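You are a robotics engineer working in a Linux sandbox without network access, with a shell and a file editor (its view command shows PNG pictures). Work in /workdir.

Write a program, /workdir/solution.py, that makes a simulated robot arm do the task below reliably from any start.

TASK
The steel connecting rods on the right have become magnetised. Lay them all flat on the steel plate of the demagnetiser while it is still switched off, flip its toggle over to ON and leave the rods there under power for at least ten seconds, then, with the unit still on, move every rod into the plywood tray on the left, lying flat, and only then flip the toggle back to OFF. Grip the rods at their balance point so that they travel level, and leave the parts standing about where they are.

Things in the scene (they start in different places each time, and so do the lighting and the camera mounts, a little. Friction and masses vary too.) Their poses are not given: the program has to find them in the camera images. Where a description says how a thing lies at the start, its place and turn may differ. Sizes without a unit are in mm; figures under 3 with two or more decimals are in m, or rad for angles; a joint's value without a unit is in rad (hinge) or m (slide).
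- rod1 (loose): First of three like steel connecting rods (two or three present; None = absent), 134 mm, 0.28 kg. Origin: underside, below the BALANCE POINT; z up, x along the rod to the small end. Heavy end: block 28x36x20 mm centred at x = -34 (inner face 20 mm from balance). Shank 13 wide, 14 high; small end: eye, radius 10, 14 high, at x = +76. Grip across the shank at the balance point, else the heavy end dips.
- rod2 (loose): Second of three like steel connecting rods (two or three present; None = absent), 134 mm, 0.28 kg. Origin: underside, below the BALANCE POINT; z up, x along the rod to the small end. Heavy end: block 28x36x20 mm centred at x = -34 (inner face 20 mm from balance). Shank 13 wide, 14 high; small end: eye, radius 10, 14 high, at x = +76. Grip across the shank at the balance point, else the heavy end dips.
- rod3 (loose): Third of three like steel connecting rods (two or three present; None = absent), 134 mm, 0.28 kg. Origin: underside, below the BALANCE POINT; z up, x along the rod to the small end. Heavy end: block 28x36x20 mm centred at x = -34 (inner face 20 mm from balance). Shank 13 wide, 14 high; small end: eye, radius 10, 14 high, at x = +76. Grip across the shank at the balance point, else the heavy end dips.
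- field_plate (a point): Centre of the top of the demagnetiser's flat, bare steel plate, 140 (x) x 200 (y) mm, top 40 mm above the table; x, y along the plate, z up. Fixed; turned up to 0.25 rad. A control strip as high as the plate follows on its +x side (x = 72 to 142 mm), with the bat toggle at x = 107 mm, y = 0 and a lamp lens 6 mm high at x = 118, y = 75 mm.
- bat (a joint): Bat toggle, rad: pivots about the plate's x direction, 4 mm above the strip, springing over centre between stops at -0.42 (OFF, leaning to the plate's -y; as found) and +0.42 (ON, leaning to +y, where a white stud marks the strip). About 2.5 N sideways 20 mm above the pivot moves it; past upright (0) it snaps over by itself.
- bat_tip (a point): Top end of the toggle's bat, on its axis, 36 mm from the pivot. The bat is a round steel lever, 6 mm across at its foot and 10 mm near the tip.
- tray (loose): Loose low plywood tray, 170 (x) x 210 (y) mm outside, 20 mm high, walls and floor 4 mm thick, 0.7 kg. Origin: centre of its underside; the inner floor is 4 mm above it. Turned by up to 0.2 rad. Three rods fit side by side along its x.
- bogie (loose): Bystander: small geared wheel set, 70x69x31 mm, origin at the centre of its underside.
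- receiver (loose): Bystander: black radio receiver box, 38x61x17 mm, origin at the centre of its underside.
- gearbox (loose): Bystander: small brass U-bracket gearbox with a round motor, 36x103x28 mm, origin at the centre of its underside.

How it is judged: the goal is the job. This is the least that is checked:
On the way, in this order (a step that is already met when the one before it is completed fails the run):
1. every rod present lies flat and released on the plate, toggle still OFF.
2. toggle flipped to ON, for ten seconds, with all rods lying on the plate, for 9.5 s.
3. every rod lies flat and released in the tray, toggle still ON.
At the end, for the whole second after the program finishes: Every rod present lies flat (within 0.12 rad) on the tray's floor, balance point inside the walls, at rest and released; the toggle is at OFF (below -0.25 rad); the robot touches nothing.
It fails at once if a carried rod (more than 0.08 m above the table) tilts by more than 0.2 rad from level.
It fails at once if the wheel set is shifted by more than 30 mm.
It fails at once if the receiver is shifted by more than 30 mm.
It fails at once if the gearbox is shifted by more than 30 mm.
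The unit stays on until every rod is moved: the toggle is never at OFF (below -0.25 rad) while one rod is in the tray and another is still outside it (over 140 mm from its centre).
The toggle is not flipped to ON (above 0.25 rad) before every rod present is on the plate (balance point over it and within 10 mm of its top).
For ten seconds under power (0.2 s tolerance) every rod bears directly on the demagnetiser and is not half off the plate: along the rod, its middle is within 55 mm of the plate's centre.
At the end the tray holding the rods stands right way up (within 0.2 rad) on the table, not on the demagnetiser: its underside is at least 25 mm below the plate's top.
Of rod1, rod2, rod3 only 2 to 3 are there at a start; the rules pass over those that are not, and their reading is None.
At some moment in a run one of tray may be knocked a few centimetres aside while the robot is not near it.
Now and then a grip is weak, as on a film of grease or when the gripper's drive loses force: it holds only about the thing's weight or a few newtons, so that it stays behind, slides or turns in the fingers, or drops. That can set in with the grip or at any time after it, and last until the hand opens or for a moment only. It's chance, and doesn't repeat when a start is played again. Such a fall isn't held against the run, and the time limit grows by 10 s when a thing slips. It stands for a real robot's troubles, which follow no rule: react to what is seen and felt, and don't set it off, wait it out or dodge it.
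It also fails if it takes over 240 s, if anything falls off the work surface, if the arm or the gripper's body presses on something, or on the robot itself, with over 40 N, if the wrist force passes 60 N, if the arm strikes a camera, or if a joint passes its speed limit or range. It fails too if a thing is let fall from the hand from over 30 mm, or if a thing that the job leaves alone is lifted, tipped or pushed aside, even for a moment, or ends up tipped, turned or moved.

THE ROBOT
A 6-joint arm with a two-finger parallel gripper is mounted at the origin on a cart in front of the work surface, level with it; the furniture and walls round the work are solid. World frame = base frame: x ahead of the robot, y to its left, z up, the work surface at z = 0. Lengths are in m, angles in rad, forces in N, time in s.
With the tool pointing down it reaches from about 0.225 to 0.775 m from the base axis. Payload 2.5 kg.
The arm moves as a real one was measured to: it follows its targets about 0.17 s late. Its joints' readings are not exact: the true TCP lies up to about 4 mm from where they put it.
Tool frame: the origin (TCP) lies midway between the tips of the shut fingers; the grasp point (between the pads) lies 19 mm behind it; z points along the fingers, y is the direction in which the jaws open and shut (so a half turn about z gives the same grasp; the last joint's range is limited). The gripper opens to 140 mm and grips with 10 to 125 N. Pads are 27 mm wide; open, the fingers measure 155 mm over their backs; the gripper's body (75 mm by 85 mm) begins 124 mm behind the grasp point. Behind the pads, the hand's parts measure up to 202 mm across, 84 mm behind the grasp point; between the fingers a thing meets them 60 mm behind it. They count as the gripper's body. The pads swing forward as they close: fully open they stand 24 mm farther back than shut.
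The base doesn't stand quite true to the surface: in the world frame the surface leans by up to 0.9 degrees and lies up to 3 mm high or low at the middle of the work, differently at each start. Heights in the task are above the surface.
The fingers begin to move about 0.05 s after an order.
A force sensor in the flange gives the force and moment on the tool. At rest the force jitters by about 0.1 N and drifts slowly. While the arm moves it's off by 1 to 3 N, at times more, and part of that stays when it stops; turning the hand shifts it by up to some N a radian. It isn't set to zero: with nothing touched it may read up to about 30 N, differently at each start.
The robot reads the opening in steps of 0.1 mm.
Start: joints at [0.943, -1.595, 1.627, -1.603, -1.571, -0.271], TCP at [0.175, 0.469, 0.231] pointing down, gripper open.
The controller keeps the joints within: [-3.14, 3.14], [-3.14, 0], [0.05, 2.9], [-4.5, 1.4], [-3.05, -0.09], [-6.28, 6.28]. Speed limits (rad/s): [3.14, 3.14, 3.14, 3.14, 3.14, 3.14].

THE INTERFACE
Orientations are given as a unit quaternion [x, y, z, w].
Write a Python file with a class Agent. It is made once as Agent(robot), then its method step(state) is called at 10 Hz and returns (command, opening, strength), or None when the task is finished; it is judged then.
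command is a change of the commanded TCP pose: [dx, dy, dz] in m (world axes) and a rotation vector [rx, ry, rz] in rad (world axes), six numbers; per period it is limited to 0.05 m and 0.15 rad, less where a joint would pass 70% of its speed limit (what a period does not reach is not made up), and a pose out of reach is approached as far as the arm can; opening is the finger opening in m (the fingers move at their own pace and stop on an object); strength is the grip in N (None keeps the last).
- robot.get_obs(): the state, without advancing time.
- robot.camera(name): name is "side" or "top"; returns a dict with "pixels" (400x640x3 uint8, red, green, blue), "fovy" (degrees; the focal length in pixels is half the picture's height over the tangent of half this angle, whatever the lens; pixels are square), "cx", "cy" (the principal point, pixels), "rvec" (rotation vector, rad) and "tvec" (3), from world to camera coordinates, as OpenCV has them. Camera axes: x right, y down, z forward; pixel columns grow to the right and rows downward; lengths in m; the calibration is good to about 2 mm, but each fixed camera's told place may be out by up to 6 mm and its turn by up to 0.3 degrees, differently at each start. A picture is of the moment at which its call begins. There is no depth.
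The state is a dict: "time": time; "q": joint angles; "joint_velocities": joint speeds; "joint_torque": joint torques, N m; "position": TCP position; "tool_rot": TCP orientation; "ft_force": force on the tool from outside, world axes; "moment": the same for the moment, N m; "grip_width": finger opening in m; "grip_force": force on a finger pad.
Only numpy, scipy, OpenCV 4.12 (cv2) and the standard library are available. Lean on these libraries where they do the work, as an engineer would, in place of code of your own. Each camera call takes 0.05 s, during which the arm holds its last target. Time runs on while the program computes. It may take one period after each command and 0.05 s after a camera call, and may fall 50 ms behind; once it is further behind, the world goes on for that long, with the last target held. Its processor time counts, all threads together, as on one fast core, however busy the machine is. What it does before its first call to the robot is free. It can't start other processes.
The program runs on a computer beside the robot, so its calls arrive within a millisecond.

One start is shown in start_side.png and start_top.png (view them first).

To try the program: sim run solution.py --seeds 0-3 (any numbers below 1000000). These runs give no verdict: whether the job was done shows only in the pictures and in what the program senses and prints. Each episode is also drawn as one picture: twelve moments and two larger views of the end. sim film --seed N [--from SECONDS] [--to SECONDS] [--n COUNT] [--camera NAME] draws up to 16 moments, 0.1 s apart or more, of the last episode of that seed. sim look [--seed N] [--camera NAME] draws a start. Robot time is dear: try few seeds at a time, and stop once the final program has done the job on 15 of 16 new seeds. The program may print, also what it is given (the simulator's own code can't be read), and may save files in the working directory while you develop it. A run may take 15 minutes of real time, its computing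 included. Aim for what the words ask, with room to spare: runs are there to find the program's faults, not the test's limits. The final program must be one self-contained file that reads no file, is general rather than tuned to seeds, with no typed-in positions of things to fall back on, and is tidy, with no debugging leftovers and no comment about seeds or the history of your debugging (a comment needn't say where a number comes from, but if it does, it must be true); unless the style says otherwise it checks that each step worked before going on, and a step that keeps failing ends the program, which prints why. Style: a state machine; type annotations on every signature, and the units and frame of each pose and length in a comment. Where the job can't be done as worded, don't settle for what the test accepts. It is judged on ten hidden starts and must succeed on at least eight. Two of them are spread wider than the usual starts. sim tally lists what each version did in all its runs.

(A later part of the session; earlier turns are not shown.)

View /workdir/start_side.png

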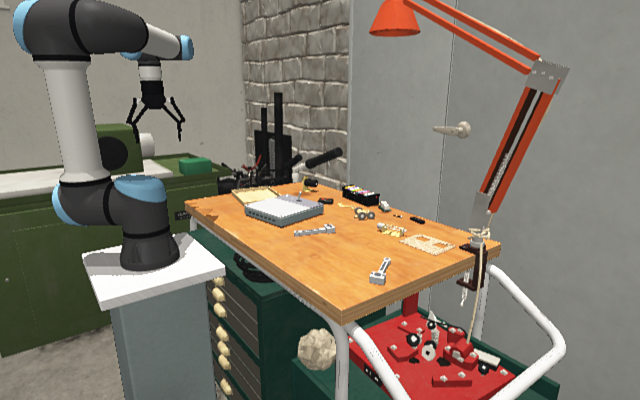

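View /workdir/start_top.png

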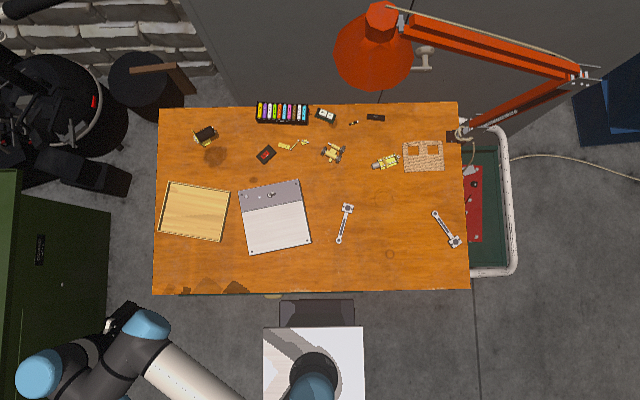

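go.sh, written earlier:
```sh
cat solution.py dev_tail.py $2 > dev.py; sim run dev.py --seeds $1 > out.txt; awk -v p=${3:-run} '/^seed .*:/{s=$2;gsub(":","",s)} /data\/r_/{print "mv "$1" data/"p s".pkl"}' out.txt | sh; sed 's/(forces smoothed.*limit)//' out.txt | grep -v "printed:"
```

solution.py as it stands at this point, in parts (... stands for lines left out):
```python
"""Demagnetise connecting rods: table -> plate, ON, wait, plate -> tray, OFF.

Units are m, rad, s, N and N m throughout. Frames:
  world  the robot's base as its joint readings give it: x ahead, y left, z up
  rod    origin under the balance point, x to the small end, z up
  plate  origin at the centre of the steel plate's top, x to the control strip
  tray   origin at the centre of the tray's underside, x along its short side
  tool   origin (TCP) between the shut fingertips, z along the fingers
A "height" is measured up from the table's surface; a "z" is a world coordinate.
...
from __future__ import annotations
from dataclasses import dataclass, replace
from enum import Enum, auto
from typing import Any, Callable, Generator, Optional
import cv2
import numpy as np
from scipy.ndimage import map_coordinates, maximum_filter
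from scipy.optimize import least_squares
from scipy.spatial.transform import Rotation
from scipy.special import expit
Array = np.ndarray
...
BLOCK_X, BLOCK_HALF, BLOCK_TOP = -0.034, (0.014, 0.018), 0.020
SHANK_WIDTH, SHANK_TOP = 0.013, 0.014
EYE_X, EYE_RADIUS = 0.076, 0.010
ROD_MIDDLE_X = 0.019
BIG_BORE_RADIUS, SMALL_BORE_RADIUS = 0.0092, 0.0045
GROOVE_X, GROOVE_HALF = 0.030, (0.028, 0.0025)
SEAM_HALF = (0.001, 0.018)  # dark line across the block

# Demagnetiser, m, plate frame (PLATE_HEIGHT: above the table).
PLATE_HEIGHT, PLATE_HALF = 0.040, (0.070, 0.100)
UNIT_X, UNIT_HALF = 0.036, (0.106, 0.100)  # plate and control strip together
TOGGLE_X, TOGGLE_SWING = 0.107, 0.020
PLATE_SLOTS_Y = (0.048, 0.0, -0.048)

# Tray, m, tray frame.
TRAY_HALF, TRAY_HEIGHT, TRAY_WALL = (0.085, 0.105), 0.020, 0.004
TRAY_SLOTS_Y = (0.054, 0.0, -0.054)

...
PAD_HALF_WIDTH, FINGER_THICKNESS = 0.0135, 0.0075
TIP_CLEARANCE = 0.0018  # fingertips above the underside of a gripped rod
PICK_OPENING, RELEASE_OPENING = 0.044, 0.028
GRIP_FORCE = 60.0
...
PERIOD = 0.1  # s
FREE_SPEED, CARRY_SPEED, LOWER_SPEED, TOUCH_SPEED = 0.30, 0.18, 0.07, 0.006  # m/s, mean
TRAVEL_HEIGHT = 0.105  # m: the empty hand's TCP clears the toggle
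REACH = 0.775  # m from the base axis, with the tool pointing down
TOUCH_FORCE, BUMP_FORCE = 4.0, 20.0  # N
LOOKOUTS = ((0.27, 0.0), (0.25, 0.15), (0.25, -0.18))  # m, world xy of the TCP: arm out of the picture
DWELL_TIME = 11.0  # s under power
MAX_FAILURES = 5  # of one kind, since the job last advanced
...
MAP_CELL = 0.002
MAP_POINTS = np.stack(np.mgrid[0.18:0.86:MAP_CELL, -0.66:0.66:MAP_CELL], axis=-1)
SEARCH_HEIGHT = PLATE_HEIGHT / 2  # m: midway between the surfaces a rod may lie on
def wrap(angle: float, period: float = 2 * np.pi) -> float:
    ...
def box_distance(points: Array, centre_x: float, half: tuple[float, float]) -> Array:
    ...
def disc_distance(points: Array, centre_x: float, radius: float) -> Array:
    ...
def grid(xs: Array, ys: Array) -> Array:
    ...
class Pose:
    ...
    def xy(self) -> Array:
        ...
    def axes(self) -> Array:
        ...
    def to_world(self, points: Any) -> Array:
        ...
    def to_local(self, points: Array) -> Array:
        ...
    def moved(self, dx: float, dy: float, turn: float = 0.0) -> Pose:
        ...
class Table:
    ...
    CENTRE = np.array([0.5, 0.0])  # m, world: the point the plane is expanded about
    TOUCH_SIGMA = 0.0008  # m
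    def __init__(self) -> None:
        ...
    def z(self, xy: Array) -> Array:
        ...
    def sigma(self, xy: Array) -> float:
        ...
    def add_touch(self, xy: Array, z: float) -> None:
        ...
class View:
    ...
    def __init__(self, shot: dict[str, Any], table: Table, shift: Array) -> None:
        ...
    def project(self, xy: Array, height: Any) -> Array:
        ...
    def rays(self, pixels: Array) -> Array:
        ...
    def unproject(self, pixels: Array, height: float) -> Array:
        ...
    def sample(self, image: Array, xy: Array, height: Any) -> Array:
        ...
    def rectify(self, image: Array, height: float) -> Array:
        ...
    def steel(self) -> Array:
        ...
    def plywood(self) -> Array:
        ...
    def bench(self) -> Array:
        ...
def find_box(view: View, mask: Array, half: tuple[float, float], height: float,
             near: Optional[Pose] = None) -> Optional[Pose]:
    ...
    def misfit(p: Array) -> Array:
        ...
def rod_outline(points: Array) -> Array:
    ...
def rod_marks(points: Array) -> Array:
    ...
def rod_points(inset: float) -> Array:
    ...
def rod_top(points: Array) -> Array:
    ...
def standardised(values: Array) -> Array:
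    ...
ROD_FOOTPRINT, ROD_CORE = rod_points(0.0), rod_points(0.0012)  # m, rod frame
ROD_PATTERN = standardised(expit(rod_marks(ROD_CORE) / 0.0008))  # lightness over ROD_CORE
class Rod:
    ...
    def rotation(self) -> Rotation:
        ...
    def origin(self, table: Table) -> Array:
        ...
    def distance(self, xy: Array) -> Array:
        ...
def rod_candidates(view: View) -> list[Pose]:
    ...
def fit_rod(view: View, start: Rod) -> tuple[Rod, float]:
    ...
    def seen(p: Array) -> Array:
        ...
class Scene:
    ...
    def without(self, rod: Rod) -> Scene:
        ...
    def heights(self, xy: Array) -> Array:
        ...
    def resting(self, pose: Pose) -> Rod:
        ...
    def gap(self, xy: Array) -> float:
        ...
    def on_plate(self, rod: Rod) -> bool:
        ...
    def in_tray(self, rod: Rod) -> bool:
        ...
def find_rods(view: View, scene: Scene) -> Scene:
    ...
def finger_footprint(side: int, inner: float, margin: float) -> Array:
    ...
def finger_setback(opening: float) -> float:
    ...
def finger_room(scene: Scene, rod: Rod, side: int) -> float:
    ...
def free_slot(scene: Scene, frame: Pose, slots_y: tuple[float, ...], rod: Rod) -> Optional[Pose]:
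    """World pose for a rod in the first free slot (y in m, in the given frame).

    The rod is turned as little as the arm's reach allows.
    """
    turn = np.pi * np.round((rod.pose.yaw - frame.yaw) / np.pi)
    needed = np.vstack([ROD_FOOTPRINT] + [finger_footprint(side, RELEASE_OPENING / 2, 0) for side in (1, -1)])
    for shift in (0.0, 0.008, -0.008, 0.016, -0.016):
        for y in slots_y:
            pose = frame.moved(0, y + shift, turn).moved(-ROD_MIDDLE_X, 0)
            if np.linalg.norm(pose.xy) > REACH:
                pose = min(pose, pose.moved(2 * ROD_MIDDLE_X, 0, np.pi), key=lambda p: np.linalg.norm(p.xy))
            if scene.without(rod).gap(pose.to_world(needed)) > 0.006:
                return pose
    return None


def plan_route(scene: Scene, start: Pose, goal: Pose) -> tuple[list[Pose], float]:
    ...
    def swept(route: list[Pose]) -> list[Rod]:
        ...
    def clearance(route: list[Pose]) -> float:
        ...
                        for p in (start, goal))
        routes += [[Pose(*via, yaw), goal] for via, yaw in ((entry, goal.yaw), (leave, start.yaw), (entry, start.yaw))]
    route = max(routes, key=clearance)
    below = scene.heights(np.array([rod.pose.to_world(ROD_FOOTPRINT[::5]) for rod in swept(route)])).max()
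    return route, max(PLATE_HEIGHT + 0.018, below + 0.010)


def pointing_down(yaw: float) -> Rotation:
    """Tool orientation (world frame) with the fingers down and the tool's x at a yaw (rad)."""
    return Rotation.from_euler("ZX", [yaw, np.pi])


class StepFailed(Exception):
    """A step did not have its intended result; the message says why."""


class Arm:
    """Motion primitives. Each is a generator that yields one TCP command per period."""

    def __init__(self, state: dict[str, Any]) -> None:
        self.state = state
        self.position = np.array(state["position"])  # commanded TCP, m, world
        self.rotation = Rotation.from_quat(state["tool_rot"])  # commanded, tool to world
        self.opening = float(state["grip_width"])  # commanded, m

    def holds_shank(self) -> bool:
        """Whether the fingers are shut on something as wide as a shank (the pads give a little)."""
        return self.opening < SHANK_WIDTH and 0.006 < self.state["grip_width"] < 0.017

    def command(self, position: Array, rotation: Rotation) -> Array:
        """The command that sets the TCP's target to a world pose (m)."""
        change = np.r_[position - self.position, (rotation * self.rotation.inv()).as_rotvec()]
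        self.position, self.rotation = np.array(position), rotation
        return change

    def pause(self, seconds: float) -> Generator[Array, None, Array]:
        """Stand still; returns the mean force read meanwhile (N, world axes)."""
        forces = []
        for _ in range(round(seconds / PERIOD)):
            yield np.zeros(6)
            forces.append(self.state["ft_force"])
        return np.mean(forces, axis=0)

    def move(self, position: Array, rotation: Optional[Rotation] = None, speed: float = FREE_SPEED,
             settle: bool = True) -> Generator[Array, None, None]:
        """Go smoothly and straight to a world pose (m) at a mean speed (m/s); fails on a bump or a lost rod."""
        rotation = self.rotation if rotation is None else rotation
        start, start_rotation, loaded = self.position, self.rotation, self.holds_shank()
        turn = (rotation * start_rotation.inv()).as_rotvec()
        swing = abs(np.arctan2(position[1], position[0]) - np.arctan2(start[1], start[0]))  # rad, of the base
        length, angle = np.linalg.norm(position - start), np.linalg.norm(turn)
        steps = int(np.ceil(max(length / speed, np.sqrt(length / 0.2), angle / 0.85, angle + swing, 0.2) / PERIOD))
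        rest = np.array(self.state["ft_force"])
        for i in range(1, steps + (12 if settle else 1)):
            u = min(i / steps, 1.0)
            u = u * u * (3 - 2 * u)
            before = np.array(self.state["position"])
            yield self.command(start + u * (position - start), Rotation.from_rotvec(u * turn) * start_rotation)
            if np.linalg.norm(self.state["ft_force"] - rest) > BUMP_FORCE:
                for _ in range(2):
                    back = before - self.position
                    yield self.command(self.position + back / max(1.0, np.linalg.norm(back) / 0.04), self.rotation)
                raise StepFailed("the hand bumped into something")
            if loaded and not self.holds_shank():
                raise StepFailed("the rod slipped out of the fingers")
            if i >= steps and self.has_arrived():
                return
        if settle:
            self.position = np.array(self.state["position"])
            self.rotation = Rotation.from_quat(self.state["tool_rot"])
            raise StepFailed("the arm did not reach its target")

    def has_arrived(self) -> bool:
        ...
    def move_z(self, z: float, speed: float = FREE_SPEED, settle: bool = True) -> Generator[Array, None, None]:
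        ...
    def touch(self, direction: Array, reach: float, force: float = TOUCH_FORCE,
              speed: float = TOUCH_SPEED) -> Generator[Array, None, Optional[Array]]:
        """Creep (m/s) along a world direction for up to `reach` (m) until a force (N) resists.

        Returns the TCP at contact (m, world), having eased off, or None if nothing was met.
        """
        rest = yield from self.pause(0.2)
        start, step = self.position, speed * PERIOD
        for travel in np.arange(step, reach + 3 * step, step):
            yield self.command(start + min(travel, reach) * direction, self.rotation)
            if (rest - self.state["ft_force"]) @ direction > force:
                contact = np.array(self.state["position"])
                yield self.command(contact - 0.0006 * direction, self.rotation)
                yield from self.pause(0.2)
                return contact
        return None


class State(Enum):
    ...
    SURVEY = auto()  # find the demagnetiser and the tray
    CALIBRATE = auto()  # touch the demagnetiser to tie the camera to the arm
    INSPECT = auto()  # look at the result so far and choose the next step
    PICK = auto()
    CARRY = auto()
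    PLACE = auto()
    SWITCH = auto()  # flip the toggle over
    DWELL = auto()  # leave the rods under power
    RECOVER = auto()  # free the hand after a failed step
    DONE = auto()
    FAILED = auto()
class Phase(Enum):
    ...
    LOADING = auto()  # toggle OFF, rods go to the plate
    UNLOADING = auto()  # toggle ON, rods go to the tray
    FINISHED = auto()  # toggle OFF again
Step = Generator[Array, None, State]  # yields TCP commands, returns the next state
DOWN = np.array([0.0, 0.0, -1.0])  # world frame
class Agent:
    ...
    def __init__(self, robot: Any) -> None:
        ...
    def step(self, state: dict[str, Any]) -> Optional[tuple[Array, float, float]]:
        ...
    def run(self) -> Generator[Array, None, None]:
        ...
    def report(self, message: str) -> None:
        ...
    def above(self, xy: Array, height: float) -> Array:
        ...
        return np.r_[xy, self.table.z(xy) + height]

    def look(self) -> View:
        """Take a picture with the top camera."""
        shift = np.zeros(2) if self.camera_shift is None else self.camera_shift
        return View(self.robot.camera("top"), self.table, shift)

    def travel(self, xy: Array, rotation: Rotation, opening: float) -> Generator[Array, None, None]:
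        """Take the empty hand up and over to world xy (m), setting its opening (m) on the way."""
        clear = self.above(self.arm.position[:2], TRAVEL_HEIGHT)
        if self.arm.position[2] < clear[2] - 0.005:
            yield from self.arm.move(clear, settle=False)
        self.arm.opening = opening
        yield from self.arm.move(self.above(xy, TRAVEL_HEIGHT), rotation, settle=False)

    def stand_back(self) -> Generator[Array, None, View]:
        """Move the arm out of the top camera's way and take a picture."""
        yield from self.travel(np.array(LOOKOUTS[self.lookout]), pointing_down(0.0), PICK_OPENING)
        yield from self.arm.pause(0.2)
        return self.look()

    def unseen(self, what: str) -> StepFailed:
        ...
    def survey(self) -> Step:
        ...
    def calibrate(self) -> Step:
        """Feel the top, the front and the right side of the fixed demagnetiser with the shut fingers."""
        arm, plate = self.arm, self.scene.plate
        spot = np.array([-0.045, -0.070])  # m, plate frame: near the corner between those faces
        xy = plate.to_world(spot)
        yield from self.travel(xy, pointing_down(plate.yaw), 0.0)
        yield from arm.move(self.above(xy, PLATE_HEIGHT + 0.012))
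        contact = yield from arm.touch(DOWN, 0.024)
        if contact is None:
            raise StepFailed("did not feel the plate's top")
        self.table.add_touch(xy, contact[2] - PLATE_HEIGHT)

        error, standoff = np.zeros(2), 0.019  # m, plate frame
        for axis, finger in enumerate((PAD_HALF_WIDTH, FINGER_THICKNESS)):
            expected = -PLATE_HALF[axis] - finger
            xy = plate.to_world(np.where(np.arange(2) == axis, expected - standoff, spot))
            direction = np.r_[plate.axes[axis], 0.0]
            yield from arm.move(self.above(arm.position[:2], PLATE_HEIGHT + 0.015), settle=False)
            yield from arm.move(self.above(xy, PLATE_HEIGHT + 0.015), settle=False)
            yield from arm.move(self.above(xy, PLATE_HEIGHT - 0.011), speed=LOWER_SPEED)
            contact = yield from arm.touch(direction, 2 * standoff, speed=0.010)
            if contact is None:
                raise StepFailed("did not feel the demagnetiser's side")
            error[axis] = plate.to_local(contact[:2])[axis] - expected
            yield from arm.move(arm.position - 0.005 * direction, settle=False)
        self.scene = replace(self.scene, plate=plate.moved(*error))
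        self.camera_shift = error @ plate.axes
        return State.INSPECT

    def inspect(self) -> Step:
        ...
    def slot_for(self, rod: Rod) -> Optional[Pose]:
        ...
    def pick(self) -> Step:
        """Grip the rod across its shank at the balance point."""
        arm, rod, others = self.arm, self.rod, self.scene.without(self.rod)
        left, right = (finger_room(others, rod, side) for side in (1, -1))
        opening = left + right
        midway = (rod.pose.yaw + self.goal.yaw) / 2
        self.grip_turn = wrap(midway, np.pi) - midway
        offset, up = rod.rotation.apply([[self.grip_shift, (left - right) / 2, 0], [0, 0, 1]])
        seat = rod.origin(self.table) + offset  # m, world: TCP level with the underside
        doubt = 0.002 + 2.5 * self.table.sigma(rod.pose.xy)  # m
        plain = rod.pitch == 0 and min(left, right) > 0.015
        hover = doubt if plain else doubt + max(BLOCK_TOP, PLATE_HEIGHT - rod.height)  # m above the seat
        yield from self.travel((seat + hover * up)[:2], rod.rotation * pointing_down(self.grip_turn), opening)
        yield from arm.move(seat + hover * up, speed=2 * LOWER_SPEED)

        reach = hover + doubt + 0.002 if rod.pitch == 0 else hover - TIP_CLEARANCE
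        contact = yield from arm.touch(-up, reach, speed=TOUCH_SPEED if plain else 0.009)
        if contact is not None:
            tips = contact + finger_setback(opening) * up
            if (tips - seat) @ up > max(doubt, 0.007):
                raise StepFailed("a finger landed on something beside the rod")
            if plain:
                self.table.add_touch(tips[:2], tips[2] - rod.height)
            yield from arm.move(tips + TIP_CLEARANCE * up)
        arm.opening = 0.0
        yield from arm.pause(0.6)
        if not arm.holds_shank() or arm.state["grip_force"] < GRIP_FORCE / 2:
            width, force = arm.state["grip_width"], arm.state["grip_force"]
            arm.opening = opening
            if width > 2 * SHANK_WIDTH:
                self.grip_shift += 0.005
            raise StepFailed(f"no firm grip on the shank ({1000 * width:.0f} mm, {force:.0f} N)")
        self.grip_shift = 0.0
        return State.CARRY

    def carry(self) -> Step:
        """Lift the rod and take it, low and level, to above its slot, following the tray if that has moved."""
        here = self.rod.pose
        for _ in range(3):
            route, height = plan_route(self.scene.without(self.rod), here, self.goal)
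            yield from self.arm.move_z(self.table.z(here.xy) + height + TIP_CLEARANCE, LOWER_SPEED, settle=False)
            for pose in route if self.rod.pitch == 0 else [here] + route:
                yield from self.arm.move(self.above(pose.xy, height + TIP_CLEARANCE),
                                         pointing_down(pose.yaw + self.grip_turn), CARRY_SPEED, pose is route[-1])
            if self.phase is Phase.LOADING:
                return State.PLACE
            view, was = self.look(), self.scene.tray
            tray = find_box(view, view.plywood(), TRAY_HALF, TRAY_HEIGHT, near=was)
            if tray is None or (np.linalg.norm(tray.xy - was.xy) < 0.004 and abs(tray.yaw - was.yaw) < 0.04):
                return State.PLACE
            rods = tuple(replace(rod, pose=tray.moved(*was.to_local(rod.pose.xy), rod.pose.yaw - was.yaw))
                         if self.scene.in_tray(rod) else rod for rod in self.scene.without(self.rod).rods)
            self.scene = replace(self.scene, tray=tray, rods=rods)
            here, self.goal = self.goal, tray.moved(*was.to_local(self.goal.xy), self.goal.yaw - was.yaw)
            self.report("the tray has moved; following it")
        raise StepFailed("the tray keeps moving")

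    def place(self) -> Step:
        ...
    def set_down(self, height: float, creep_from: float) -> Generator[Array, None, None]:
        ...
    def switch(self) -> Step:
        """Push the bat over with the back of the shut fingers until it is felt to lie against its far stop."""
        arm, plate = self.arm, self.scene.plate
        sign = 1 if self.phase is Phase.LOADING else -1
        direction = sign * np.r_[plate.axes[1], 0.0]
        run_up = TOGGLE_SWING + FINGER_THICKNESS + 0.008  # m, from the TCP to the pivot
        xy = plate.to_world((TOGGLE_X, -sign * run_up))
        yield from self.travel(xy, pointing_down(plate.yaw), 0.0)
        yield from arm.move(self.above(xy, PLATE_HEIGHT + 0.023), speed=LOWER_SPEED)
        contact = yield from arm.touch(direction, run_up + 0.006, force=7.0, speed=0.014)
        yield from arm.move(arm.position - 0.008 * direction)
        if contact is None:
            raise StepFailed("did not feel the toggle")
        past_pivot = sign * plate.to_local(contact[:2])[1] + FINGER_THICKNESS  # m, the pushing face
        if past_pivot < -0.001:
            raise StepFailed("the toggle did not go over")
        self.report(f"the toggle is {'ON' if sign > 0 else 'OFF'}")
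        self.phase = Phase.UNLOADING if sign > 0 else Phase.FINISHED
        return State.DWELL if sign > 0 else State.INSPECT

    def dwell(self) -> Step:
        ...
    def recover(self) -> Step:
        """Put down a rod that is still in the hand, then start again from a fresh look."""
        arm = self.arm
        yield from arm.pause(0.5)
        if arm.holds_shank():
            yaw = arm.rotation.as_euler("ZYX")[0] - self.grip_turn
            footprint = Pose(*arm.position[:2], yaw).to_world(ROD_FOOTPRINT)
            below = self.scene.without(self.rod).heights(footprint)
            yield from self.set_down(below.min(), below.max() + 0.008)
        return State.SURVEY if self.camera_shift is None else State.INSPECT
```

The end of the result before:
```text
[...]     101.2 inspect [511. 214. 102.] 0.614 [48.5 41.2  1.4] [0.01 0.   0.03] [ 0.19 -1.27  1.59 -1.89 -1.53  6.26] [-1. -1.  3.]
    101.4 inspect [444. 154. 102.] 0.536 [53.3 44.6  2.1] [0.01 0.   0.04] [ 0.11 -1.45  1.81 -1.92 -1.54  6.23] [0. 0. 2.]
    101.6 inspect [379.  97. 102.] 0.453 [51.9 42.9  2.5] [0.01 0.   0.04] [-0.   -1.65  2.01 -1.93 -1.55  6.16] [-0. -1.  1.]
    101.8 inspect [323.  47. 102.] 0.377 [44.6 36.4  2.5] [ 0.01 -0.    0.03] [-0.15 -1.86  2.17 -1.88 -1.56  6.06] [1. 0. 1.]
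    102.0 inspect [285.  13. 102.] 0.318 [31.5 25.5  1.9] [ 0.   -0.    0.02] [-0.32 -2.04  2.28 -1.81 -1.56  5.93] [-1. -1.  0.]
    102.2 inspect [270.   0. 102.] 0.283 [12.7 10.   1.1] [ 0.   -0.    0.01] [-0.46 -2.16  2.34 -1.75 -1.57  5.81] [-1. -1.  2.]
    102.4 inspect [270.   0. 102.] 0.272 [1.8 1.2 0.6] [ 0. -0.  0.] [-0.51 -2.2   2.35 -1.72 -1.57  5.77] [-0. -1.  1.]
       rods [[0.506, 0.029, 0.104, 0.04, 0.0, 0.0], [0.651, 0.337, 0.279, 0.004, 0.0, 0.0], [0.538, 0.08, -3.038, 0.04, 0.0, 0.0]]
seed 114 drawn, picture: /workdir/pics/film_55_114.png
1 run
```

```bash
cd /workdir; cp solution.py v1.txt; python3 - <<'E'
s=open('solution.py').read()
def rep(a,b,n=1):
    global s
    assert s.count(a)==n,(a,s.count(a));s=s.replace(a,b)
a=s.index("def pointing_down(");b=s.index("class StepFailed")
s=s[:a]+s[b:]
rep('''one TCP command per period."""
''','''one TCP command per period.

    An "attitude" is the tool's (yaw, pitch) in rad, world frame; at pitch 0 the fingers point down.
    Yaw is never wrapped, so the last joint cannot wind up.
    """
''')
rep('''  # commanded, tool to world
''','''  # commanded, tool to world
        self.attitude = self.rotation.as_euler("ZYX")[:2]  # commanded
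''')
rep('''position: Array, rotation: Rotation) -> Array:
        """The command that sets the TCP's target to a world pose (m)."""
''','''position: Array) -> Array:
        """The command that sets the TCP's target to a world position (m) and the present attitude."""
        rotation = Rotation.from_euler("ZYX", [*self.attitude, np.pi])
''')
rep("rotation: Optional[Rotation] = None","attitude: Optional[tuple[float, float]] = None")
rep('''        rotation = self.rotation if rotation is None else rotation
        start, start_rotation, loaded = self.position, self.rotation, self.holds_shank()
        turn = (rotation * start_rotation.inv()).as_rotvec()
''','''        start, start_attitude, loaded = self.position, self.attitude, self.holds_shank()
        turn = np.zeros(2) if attitude is None else np.subtract(attitude, start_attitude)
''')
rep("            yield self.command(start + u * (position - start), Rotation.from_rotvec(u * turn) * start_rotation)","            self.attitude = start_attitude + u * turn\n            yield self.command(start + u * (position - start))")
rep(", self.rotation)\n",")\n",3)
rep("    def travel(self, xy: Array, rotation: Rotation,","    def travel(self, xy: Array, attitude: tuple[float, float],")
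rep("TRAVEL_HEIGHT), rotation, settle","TRAVEL_HEIGHT), attitude, settle")
rep("pointing_down(0.0), PICK_OPENING)\n        yield from self.arm.pause(0.2)","(0.0, 0.0), PICK_OPENING)\n        yield from self.arm.move(self.arm.position, settle=True)")
rep("pointing_down(plate.yaw)","(plate.yaw, 0.0)",2)
rep("        yield from self.travel((seat + hover * up)[:2], rod.rotation * pointing_down(self.grip_turn), opening)","        attitude = (rod.pose.yaw + self.grip_turn, -rod.pitch * np.cos(self.grip_turn))\n        yield from self.travel((seat + hover * up)[:2], attitude, opening)")
rep("pointing_down(pose.yaw + self.grip_turn)","(pose.yaw + self.grip_turn, 0.0)")
rep('arm.rotation.as_euler("ZYX")[0] - self','arm.attitude[0] - self')
rep("                pose = min(pose, pose.moved(2 * ROD_MIDDLE_X, 0, np.pi), key","                reverse = pose.moved(2 * ROD_MIDDLE_X, 0, np.copysign(np.pi, rod.pose.yaw - pose.yaw))\n                pose = min(pose, reverse, key")
rep('''the front and the right side of''','''the front and the less crowded side of''')
rep('''        spot = np.array([-0.045, -0.070]) ''','''        view = self.look()
        flank = grid(np.arange(-0.075, -0.015, 0.002), np.arange(0.106, 0.150, 0.002))  # m, plate frame
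        flanks = [plate.to_world(flank * (1, side)) for side in (1, -1)]
        left, right = (np.mean((view.sample(view.bench(), xy, 0.0) > 0.5) | (self.scene.heights(xy) > 0))
                       for xy in flanks)  # shares that are bare bench or the low tray
        spot = np.array([-0.045, 0.070 if left > right else -0.070]) ''')
rep('''# m, plate frame: near the corner between those faces''','''# m, plate frame: near those faces''')
rep('''            expected = -PLATE_HALF[axis] - finger
''','''            outward = np.sign(spot[axis])
            expected = outward * (PLATE_HALF[axis] + finger)  # m, plate frame: the TCP at contact
''')
rep("expected - standoff","expected + outward * standoff")
rep("direction = np.r_[plate.axes[axis], 0.0]","direction = -outward * np.r_[plate.axes[axis], 0.0]")
rep("Units are m, rad, s, N and N m throughout","Units are m, rad, s and N throughout")
assert 'pointing_down' not in s
open('solution.py','w').write(s)
E
awk 'length>120{print FILENAME": "FNR}' solution.py
cat > inj.py <<'E'

Dev=Agent
class Agent(Dev):
    done=set()
    def slot_for(s,rod):
        g=super().slot_for(rod)
        if s.progress in s.done or s.rod_count==3: return g
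        s.done.add(s.progress);sc=s.scene
        if s.progress==(2,0): s.report('WALL');return g.moved(.024,0)
        if s.progress==(2,1): s.report('WALL');return g.moved(-.024,0)
        return g
E
sh go.sh 114,101,111 inj.py inj
```

```text
seed 114: ran (143.82 s, 7.77 s of it while the program computed)
  peaks : {'wrist_N': 22.23, 'joint_speed': 0.5}
      71.7 s  the toggle is ON
     139.5 s  the toggle is OFF
     141.7 s  done: 3 rods lie in the tray and the toggle is OFF
    data/r_53259548.pkl shift[6.9 7.6] z-1.9 pi1.8 pl42.2 err(-0.5,0.1,0.00)| pi-1.0 pl42.0 err(2.0,0.4,0.00)| pi-1.9 pl41.6 err(3.0,0.5,0.00)| face7.7 pi38.6 pl7.1 err(0.2,-0.7,0.00)| pi38.9 pl7.3 err(0.2,-0.8,0.00)| pi38.7 pl7.1 err(0.4,-0.5,0.00)| face3.4
seed 101: ran (139.92 s, 7.42 s of it while the program computed)
  peaks : {'wrist_N': 20.61, 'joint_speed': 0.35}
      53.0 s  the toggle is ON
      64.5 s  WALL
      98.0 s  WALL
     135.6 s  the toggle is OFF
     137.9 s  done: 2 rods lie in the tray and the toggle is OFF
    data/r_90159771.pkl shift[-3.1  5.1] z-2.2 pi0.6 pl43.2 err(1.3,1.6,-0.00)| pi-2.0 pl42.9 err(2.5,1.8,0.00)| face3.6 pi39.5 pl18.7 pl9.1 err(0.1,1.4,0.00)| pl6.3 err(-0.7,1.1,0.00)| pi39.3 pl19.6 pl14.4 err(2.4,1.9,0.00)| pl6.0 err(-0.7,1.2,0.00)| face6.3
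seed 111: ran (142.69 s, 7.09 s of it while the program computed)
  peaks : {'wrist_N': 22.47, 'joint_speed': 0.46}
      52.8 s  the toggle is ON
      64.2 s  WALL
      99.3 s  WALL
     138.4 s  the toggle is OFF
     140.6 s  done: 2 rods lie in the tray and the toggle is OFF
    data/r_99125943.pkl shift[-0.6  6.9] z2.0 pi0.5 pl41.9 err(3.0,-1.0,-0.00)| pi-0.5 pl44.7 err(4.6,-0.9,-0.00)| face8.2 pi38.9 pl22.0 pl12.4 err(1.5,-2.2,-0.00)| pl6.4 err(-0.9,-2.4,-0.01)| pi38.8 pl22.7 pl17.7 err(2.7,-2.7,-0.01)| pl6.1 err(-0.3,-2.6,-0.01)| face2.5
seed 101 drawn, picture: /workdir/pics/film_58_101.png
seed 111 drawn, picture: /workdir/pics/film_58_111.png
seed 114 drawn, picture: /workdir/pics/film_58_114.png
3 run
```

```bash
cd /workdir; python3 - <<'E'
s=open('solution.py').read()
def rep(a,b,n=1):
    global s
    assert s.count(a)==n,(a,s.count(a));s=s.replace(a,b)
rep("TOGGLE_X, TOGGLE_SWING =","UNIT_RIM = 0.002  # the housing stands this far proud of the plate's edges\nTOGGLE_X, TOGGLE_SWING =")
rep("(PLATE_HALF[axis] + finger)","(PLATE_HALF[axis] + UNIT_RIM + finger)")
rep("self.arm.move(self.arm.position, settle=True)","self.arm.move(self.arm.position)  # waits for the arm to arrive")
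open('solution.py','w').write(s)
import ast
for n in ast.walk(ast.parse(s)):
    if isinstance(n,ast.FunctionDef) and (n.returns is None or any(a.annotation is None and a.arg!='self' for a in n.args.args)): print('unannotated',n.name)
E
sim run solution.py --seeds 200-215 | sed 's/(forces smoothed.*limit)//' | grep -v printed: > final.txt; grep -v drawn final.txt
python3 - <<'E'
import cv2,numpy as np,re
a=[cv2.resize(cv2.imread(f)[775:1025,90:490],None,fx=1.25,fy=1.25,interpolation=cv2.INTER_CUBIC) for f in re.findall(r'picture: (\S+)',open('/workdir/final.txt').read())]
cv2.imwrite('/workdir/pics/a.png',np.vstack([np.hstack(a[i:i+4]) for i in range(0,16,4)]))
E
```

View /workdir/pics/a.png

```text
seed 200: ran (138.97 s, 9.12 s of it while the program computed)
  peaks : {'wrist_N': 18.38, 'joint_speed': 0.39}
      72.6 s  the toggle is ON
     134.7 s  the toggle is OFF
     136.8 s  done: 3 rods lie in the tray and the toggle is OFF
seed 201: ran (141.17 s, 8.52 s of it while the program computed)
  peaks : {'wrist_N': 31.4, 'joint_speed': 0.5}
      68.9 s  the toggle is ON
     137.0 s  the toggle is OFF
     139.0 s  done: 3 rods lie in the tray and the toggle is OFF
seed 202: ran (136.12 s, 8.57 s of it while the program computed)
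  peaks : {'wrist_N': 23.28, 'joint_speed': 0.45}
      69.1 s  the toggle is ON
     131.9 s  the toggle is OFF
     134.1 s  done: 3 rods lie in the tray and the toggle is OFF
seed 203: ran (128.08 s, 7.43 s of it while the program computed)
  peaks : {'wrist_N': 24.6, 'joint_speed': 0.46}
      53.9 s  the toggle is ON
      73.3 s  PICK failed: no firm grip on the shank (11 mm, 30 N); trying again
     123.6 s  the toggle is OFF
     125.8 s  done: 2 rods lie in the tray and the toggle is OFF
seed 204: ran (108.2 s, 6.4 s of it while the program computed)
  peaks : {'wrist_N': 24.41, 'joint_speed': 0.47}
      55.2 s  the toggle is ON
     103.8 s  the toggle is OFF
     106.0 s  done: 2 rods lie in the tray and the toggle is OFF
seed 205: ran (147.37 s, 10.07 s of it while the program computed)
  peaks : {'wrist_N': 22.12, 'joint_speed': 0.38}
      70.9 s  the toggle is ON
     119.2 s  CARRY failed: the rod slipped out of the fingers; trying again
     142.9 s  the toggle is OFF
     145.0 s  done: 3 rods lie in the tray and the toggle is OFF
seed 206: ran (106.12 s, 6.12 s of it while the program computed)
  peaks : {'wrist_N': 33.14, 'joint_speed': 0.34}
      54.9 s  the toggle is ON
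     101.9 s  the toggle is OFF
     103.9 s  done: 2 rods lie in the tray and the toggle is OFF
seed 207: ran (145.2 s, 9.5 s of it while the program computed)
  peaks : {'wrist_N': 20.83, 'joint_speed': 0.34}
      71.3 s  the toggle is ON
      88.8 s  PICK failed: no firm grip on the shank (13 mm, 5 N); trying again
     140.9 s  the toggle is OFF
     143.1 s  done: 3 rods lie in the tray and the toggle is OFF
seed 208: ran (133.63 s, 7.88 s of it while the program computed)
  peaks : {'wrist_N': 34.21, 'joint_speed': 0.39}
      67.5 s  the toggle is ON
     129.7 s  the toggle is OFF
     131.7 s  done: 3 rods lie in the tray and the toggle is OFF
seed 209: ran (137.04 s, 6.99 s of it while the program computed)
  peaks : {'wrist_N': 27.52, 'joint_speed': 0.37}
      70.9 s  the toggle is ON
     132.7 s  the toggle is OFF
     134.8 s  done: 3 rods lie in the tray and the toggle is OFF
seed 210: ran (133.54 s, 7.69 s of it while the program computed)
  peaks : {'wrist_N': 29.17, 'joint_speed': 0.46}
      67.8 s  the toggle is ON
     129.2 s  the toggle is OFF
     131.2 s  done: 3 rods lie in the tray and the toggle is OFF
seed 211: ran (106.54 s, 5.84 s of it while the program computed)
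  peaks : {'wrist_N': 22.58, 'joint_speed': 0.45}
      55.2 s  the toggle is ON
     102.5 s  the toggle is OFF
     104.5 s  done: 2 rods lie in the tray and the toggle is OFF
seed 212: ran (106.18 s, 6.48 s of it while the program computed)
  peaks : {'wrist_N': 25.14, 'joint_speed': 0.42}
      52.9 s  the toggle is ON
     101.9 s  the toggle is OFF
     104.0 s  done: 2 rods lie in the tray and the toggle is OFF
seed 213: ran (137.6 s, 7.35 s of it while the program computed)
  peaks : {'wrist_N': 21.18, 'joint_speed': 0.38}
      71.2 s  the toggle is ON
     133.5 s  the toggle is OFF
     135.6 s  done: 3 rods lie in the tray and the toggle is OFF
seed 214: ran (116.75 s, 6.7 s of it while the program computed)
  peaks : {'wrist_N': 21.35, 'joint_speed': 0.36}
      39.4 s  CARRY failed: the rod slipped out of the fingers; trying again
      64.7 s  the toggle is ON
     112.4 s  the toggle is OFF
     114.6 s  done: 2 rods lie in the tray and the toggle is OFF
seed 215: ran (134.53 s, 7.78 s of it while the program computed)
  peaks : {'wrist_N': 24.43, 'joint_speed': 0.35}
      67.5 s  the toggle is ON
     130.3 s  the toggle is OFF
     132.5 s  done: 3 rods lie in the tray and the toggle is OFF
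16 run
```

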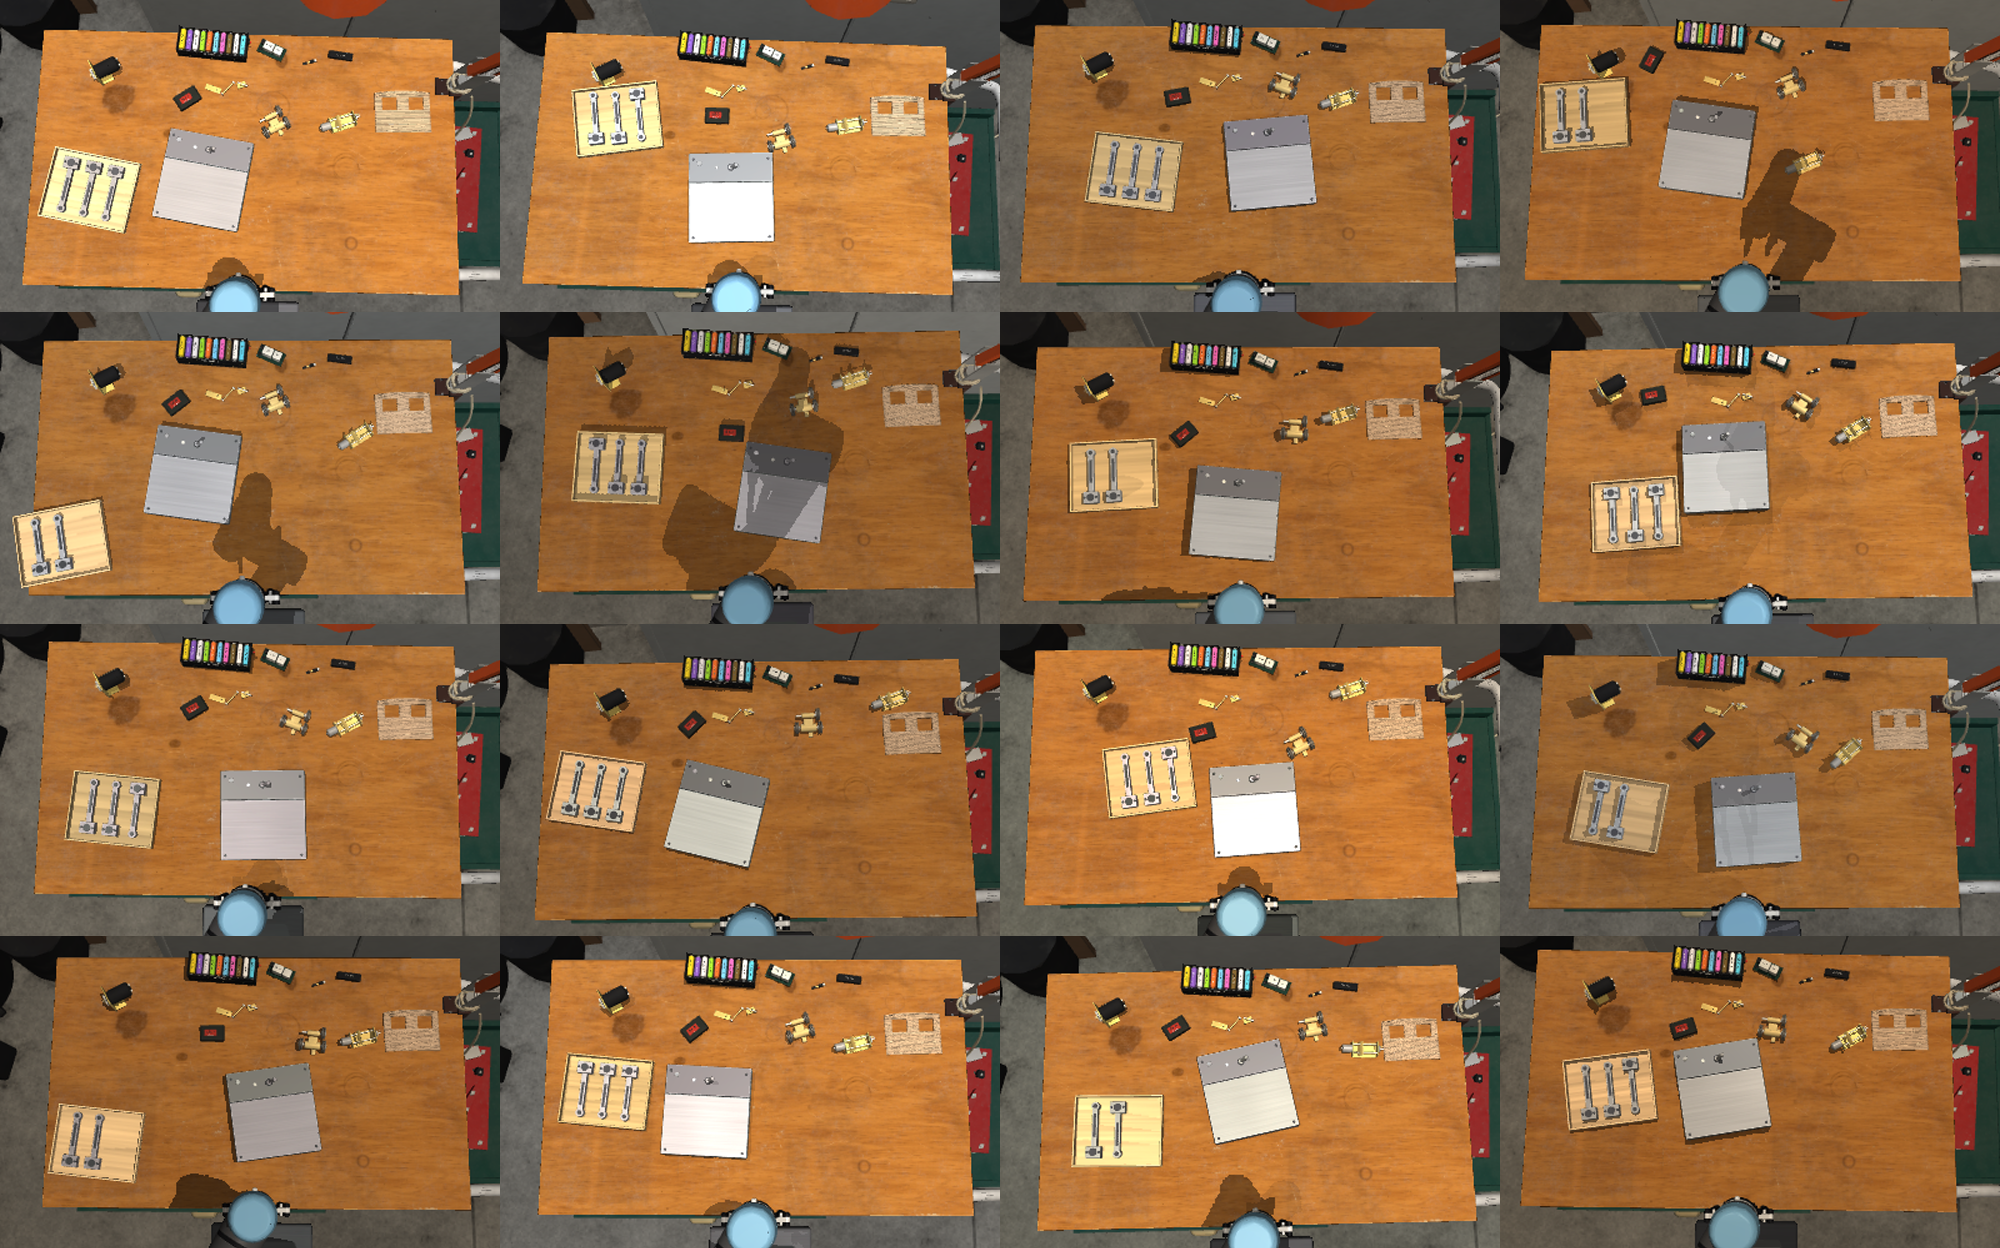

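```bash
cd /workdir; python3 - <<'E'
import cv2,numpy as np
m=cv2.imread('pics/a.png')
P=[(210,149),(732,167),(1268,132),(1713,118),(198,443),(788,461),(1237,482),(1725,437),(264,785),(726,783),(1253,778),(1753,790),(269,1081),(709,1080),(1242,1060),(1718,1058)]
a=[cv2.resize(m[y-15:y+15,x-28:x+22],None,fx=7,fy=7,interpolation=cv2.INTER_CUBIC) for x,y in P]
cv2.imwrite('pics/b.png',np.vstack([np.hstack(a[i:i+4]) for i in range(0,16,4)]))
E
sim tally | cut -c1-220 | tail -25; mkdir -p dev; for f in *.py *.txt *.sh data; do [ $f = solution.py ] || mv $f dev/; done; rm -rf __pycache__; ls; sim film --seed 203 --from 76 --to 112 --n 16 --camera top
```

View /workdir/pics/b.png

```text
version 1, grab.py: 16 runs, on seeds 0-15; peak wrist force 0 N, highest fall 0 mm, largest shift of a thing to be left alone 0 mm
version 2, exp.py: 1 runs, on seeds 0; peak wrist force 28 N, highest fall 0 mm, largest shift of a thing to be left alone 0 mm
version 3, dev.py: 4 runs, on seeds 0-3; peak wrist force 31 N, highest fall 0 mm, largest shift of a thing to be left alone 0 mm
version 4, dev.py: 9 runs, on seeds 0-8; peak wrist force 29 N, highest fall 0 mm, largest shift of a thing to be left alone 0 mm
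version 5, dev.py: 4 runs, on seeds 3-6; peak wrist force 26 N, highest fall 39 mm, largest shift of a thing to be left alone 0 mm
version 6, dev.py: 4 runs, on seeds 4-7; peak wrist force 26 N, highest fall 24 mm, largest shift of a thing to be left alone 0 mm
version 7, solution.py: 16 runs, on seeds 100-115; peak wrist force 46 N, highest fall 33 mm, largest shift of a thing to be left alone 11 mm
version 8, dev.py: 1 runs, on seeds 114; peak wrist force 46 N, highest fall 0 mm, largest shift of a thing to be left alone 0 mm
version 9, dev.py: 3 runs, on seeds 101,111,114; peak wrist force 22 N, highest fall 0 mm, largest shift of a thing to be left alone 0 mm
version 10, solution.py as it stands: 16 runs, on seeds 200-215; peak wrist force 34 N, highest fall 0 mm, largest shift of a thing to be left alone 0 mm
dev
pics
solution.py
start_side.png
start_top.png
picture: /workdir/pics/part_2_203.png
```

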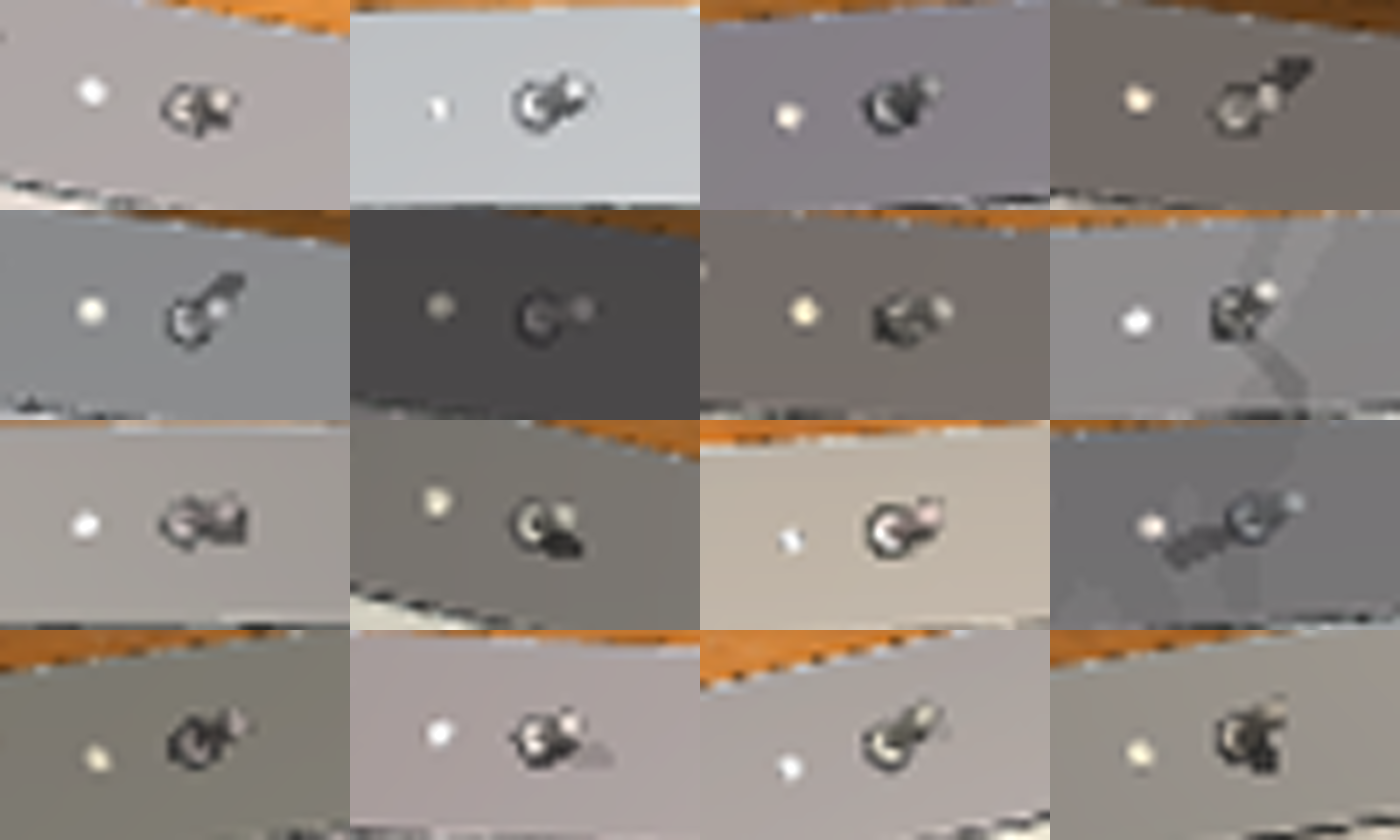

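```bash
cd /workdir; f=$(sim film --seed 112 --from 0 --to 55 --n 6 --camera top | awk '{print $2}'); cp $f pics/c.png
```

View /workdir/pics/c.png

View /workdir/pics/part_2_203.png

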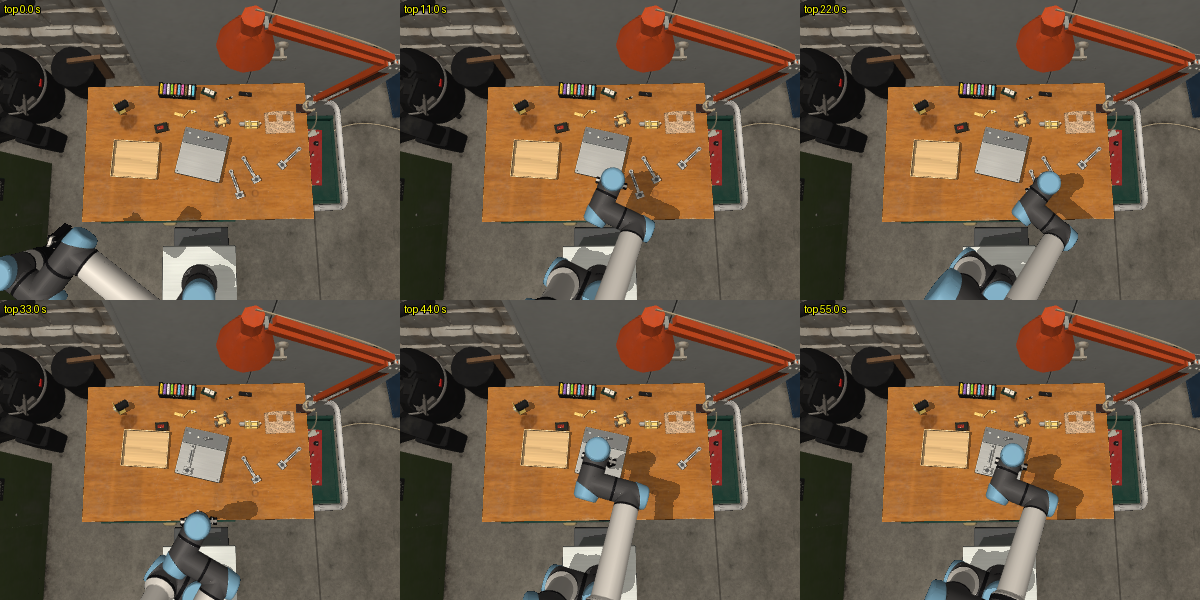

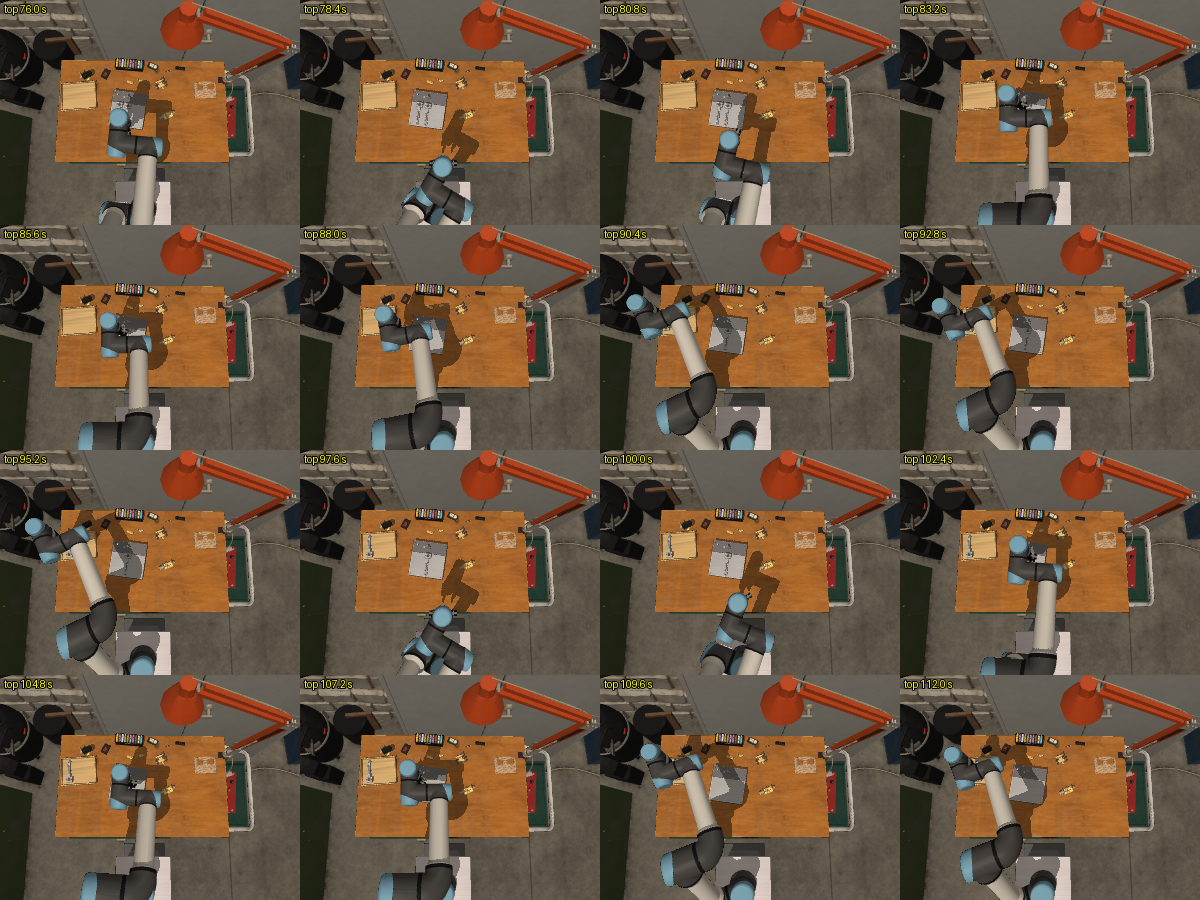

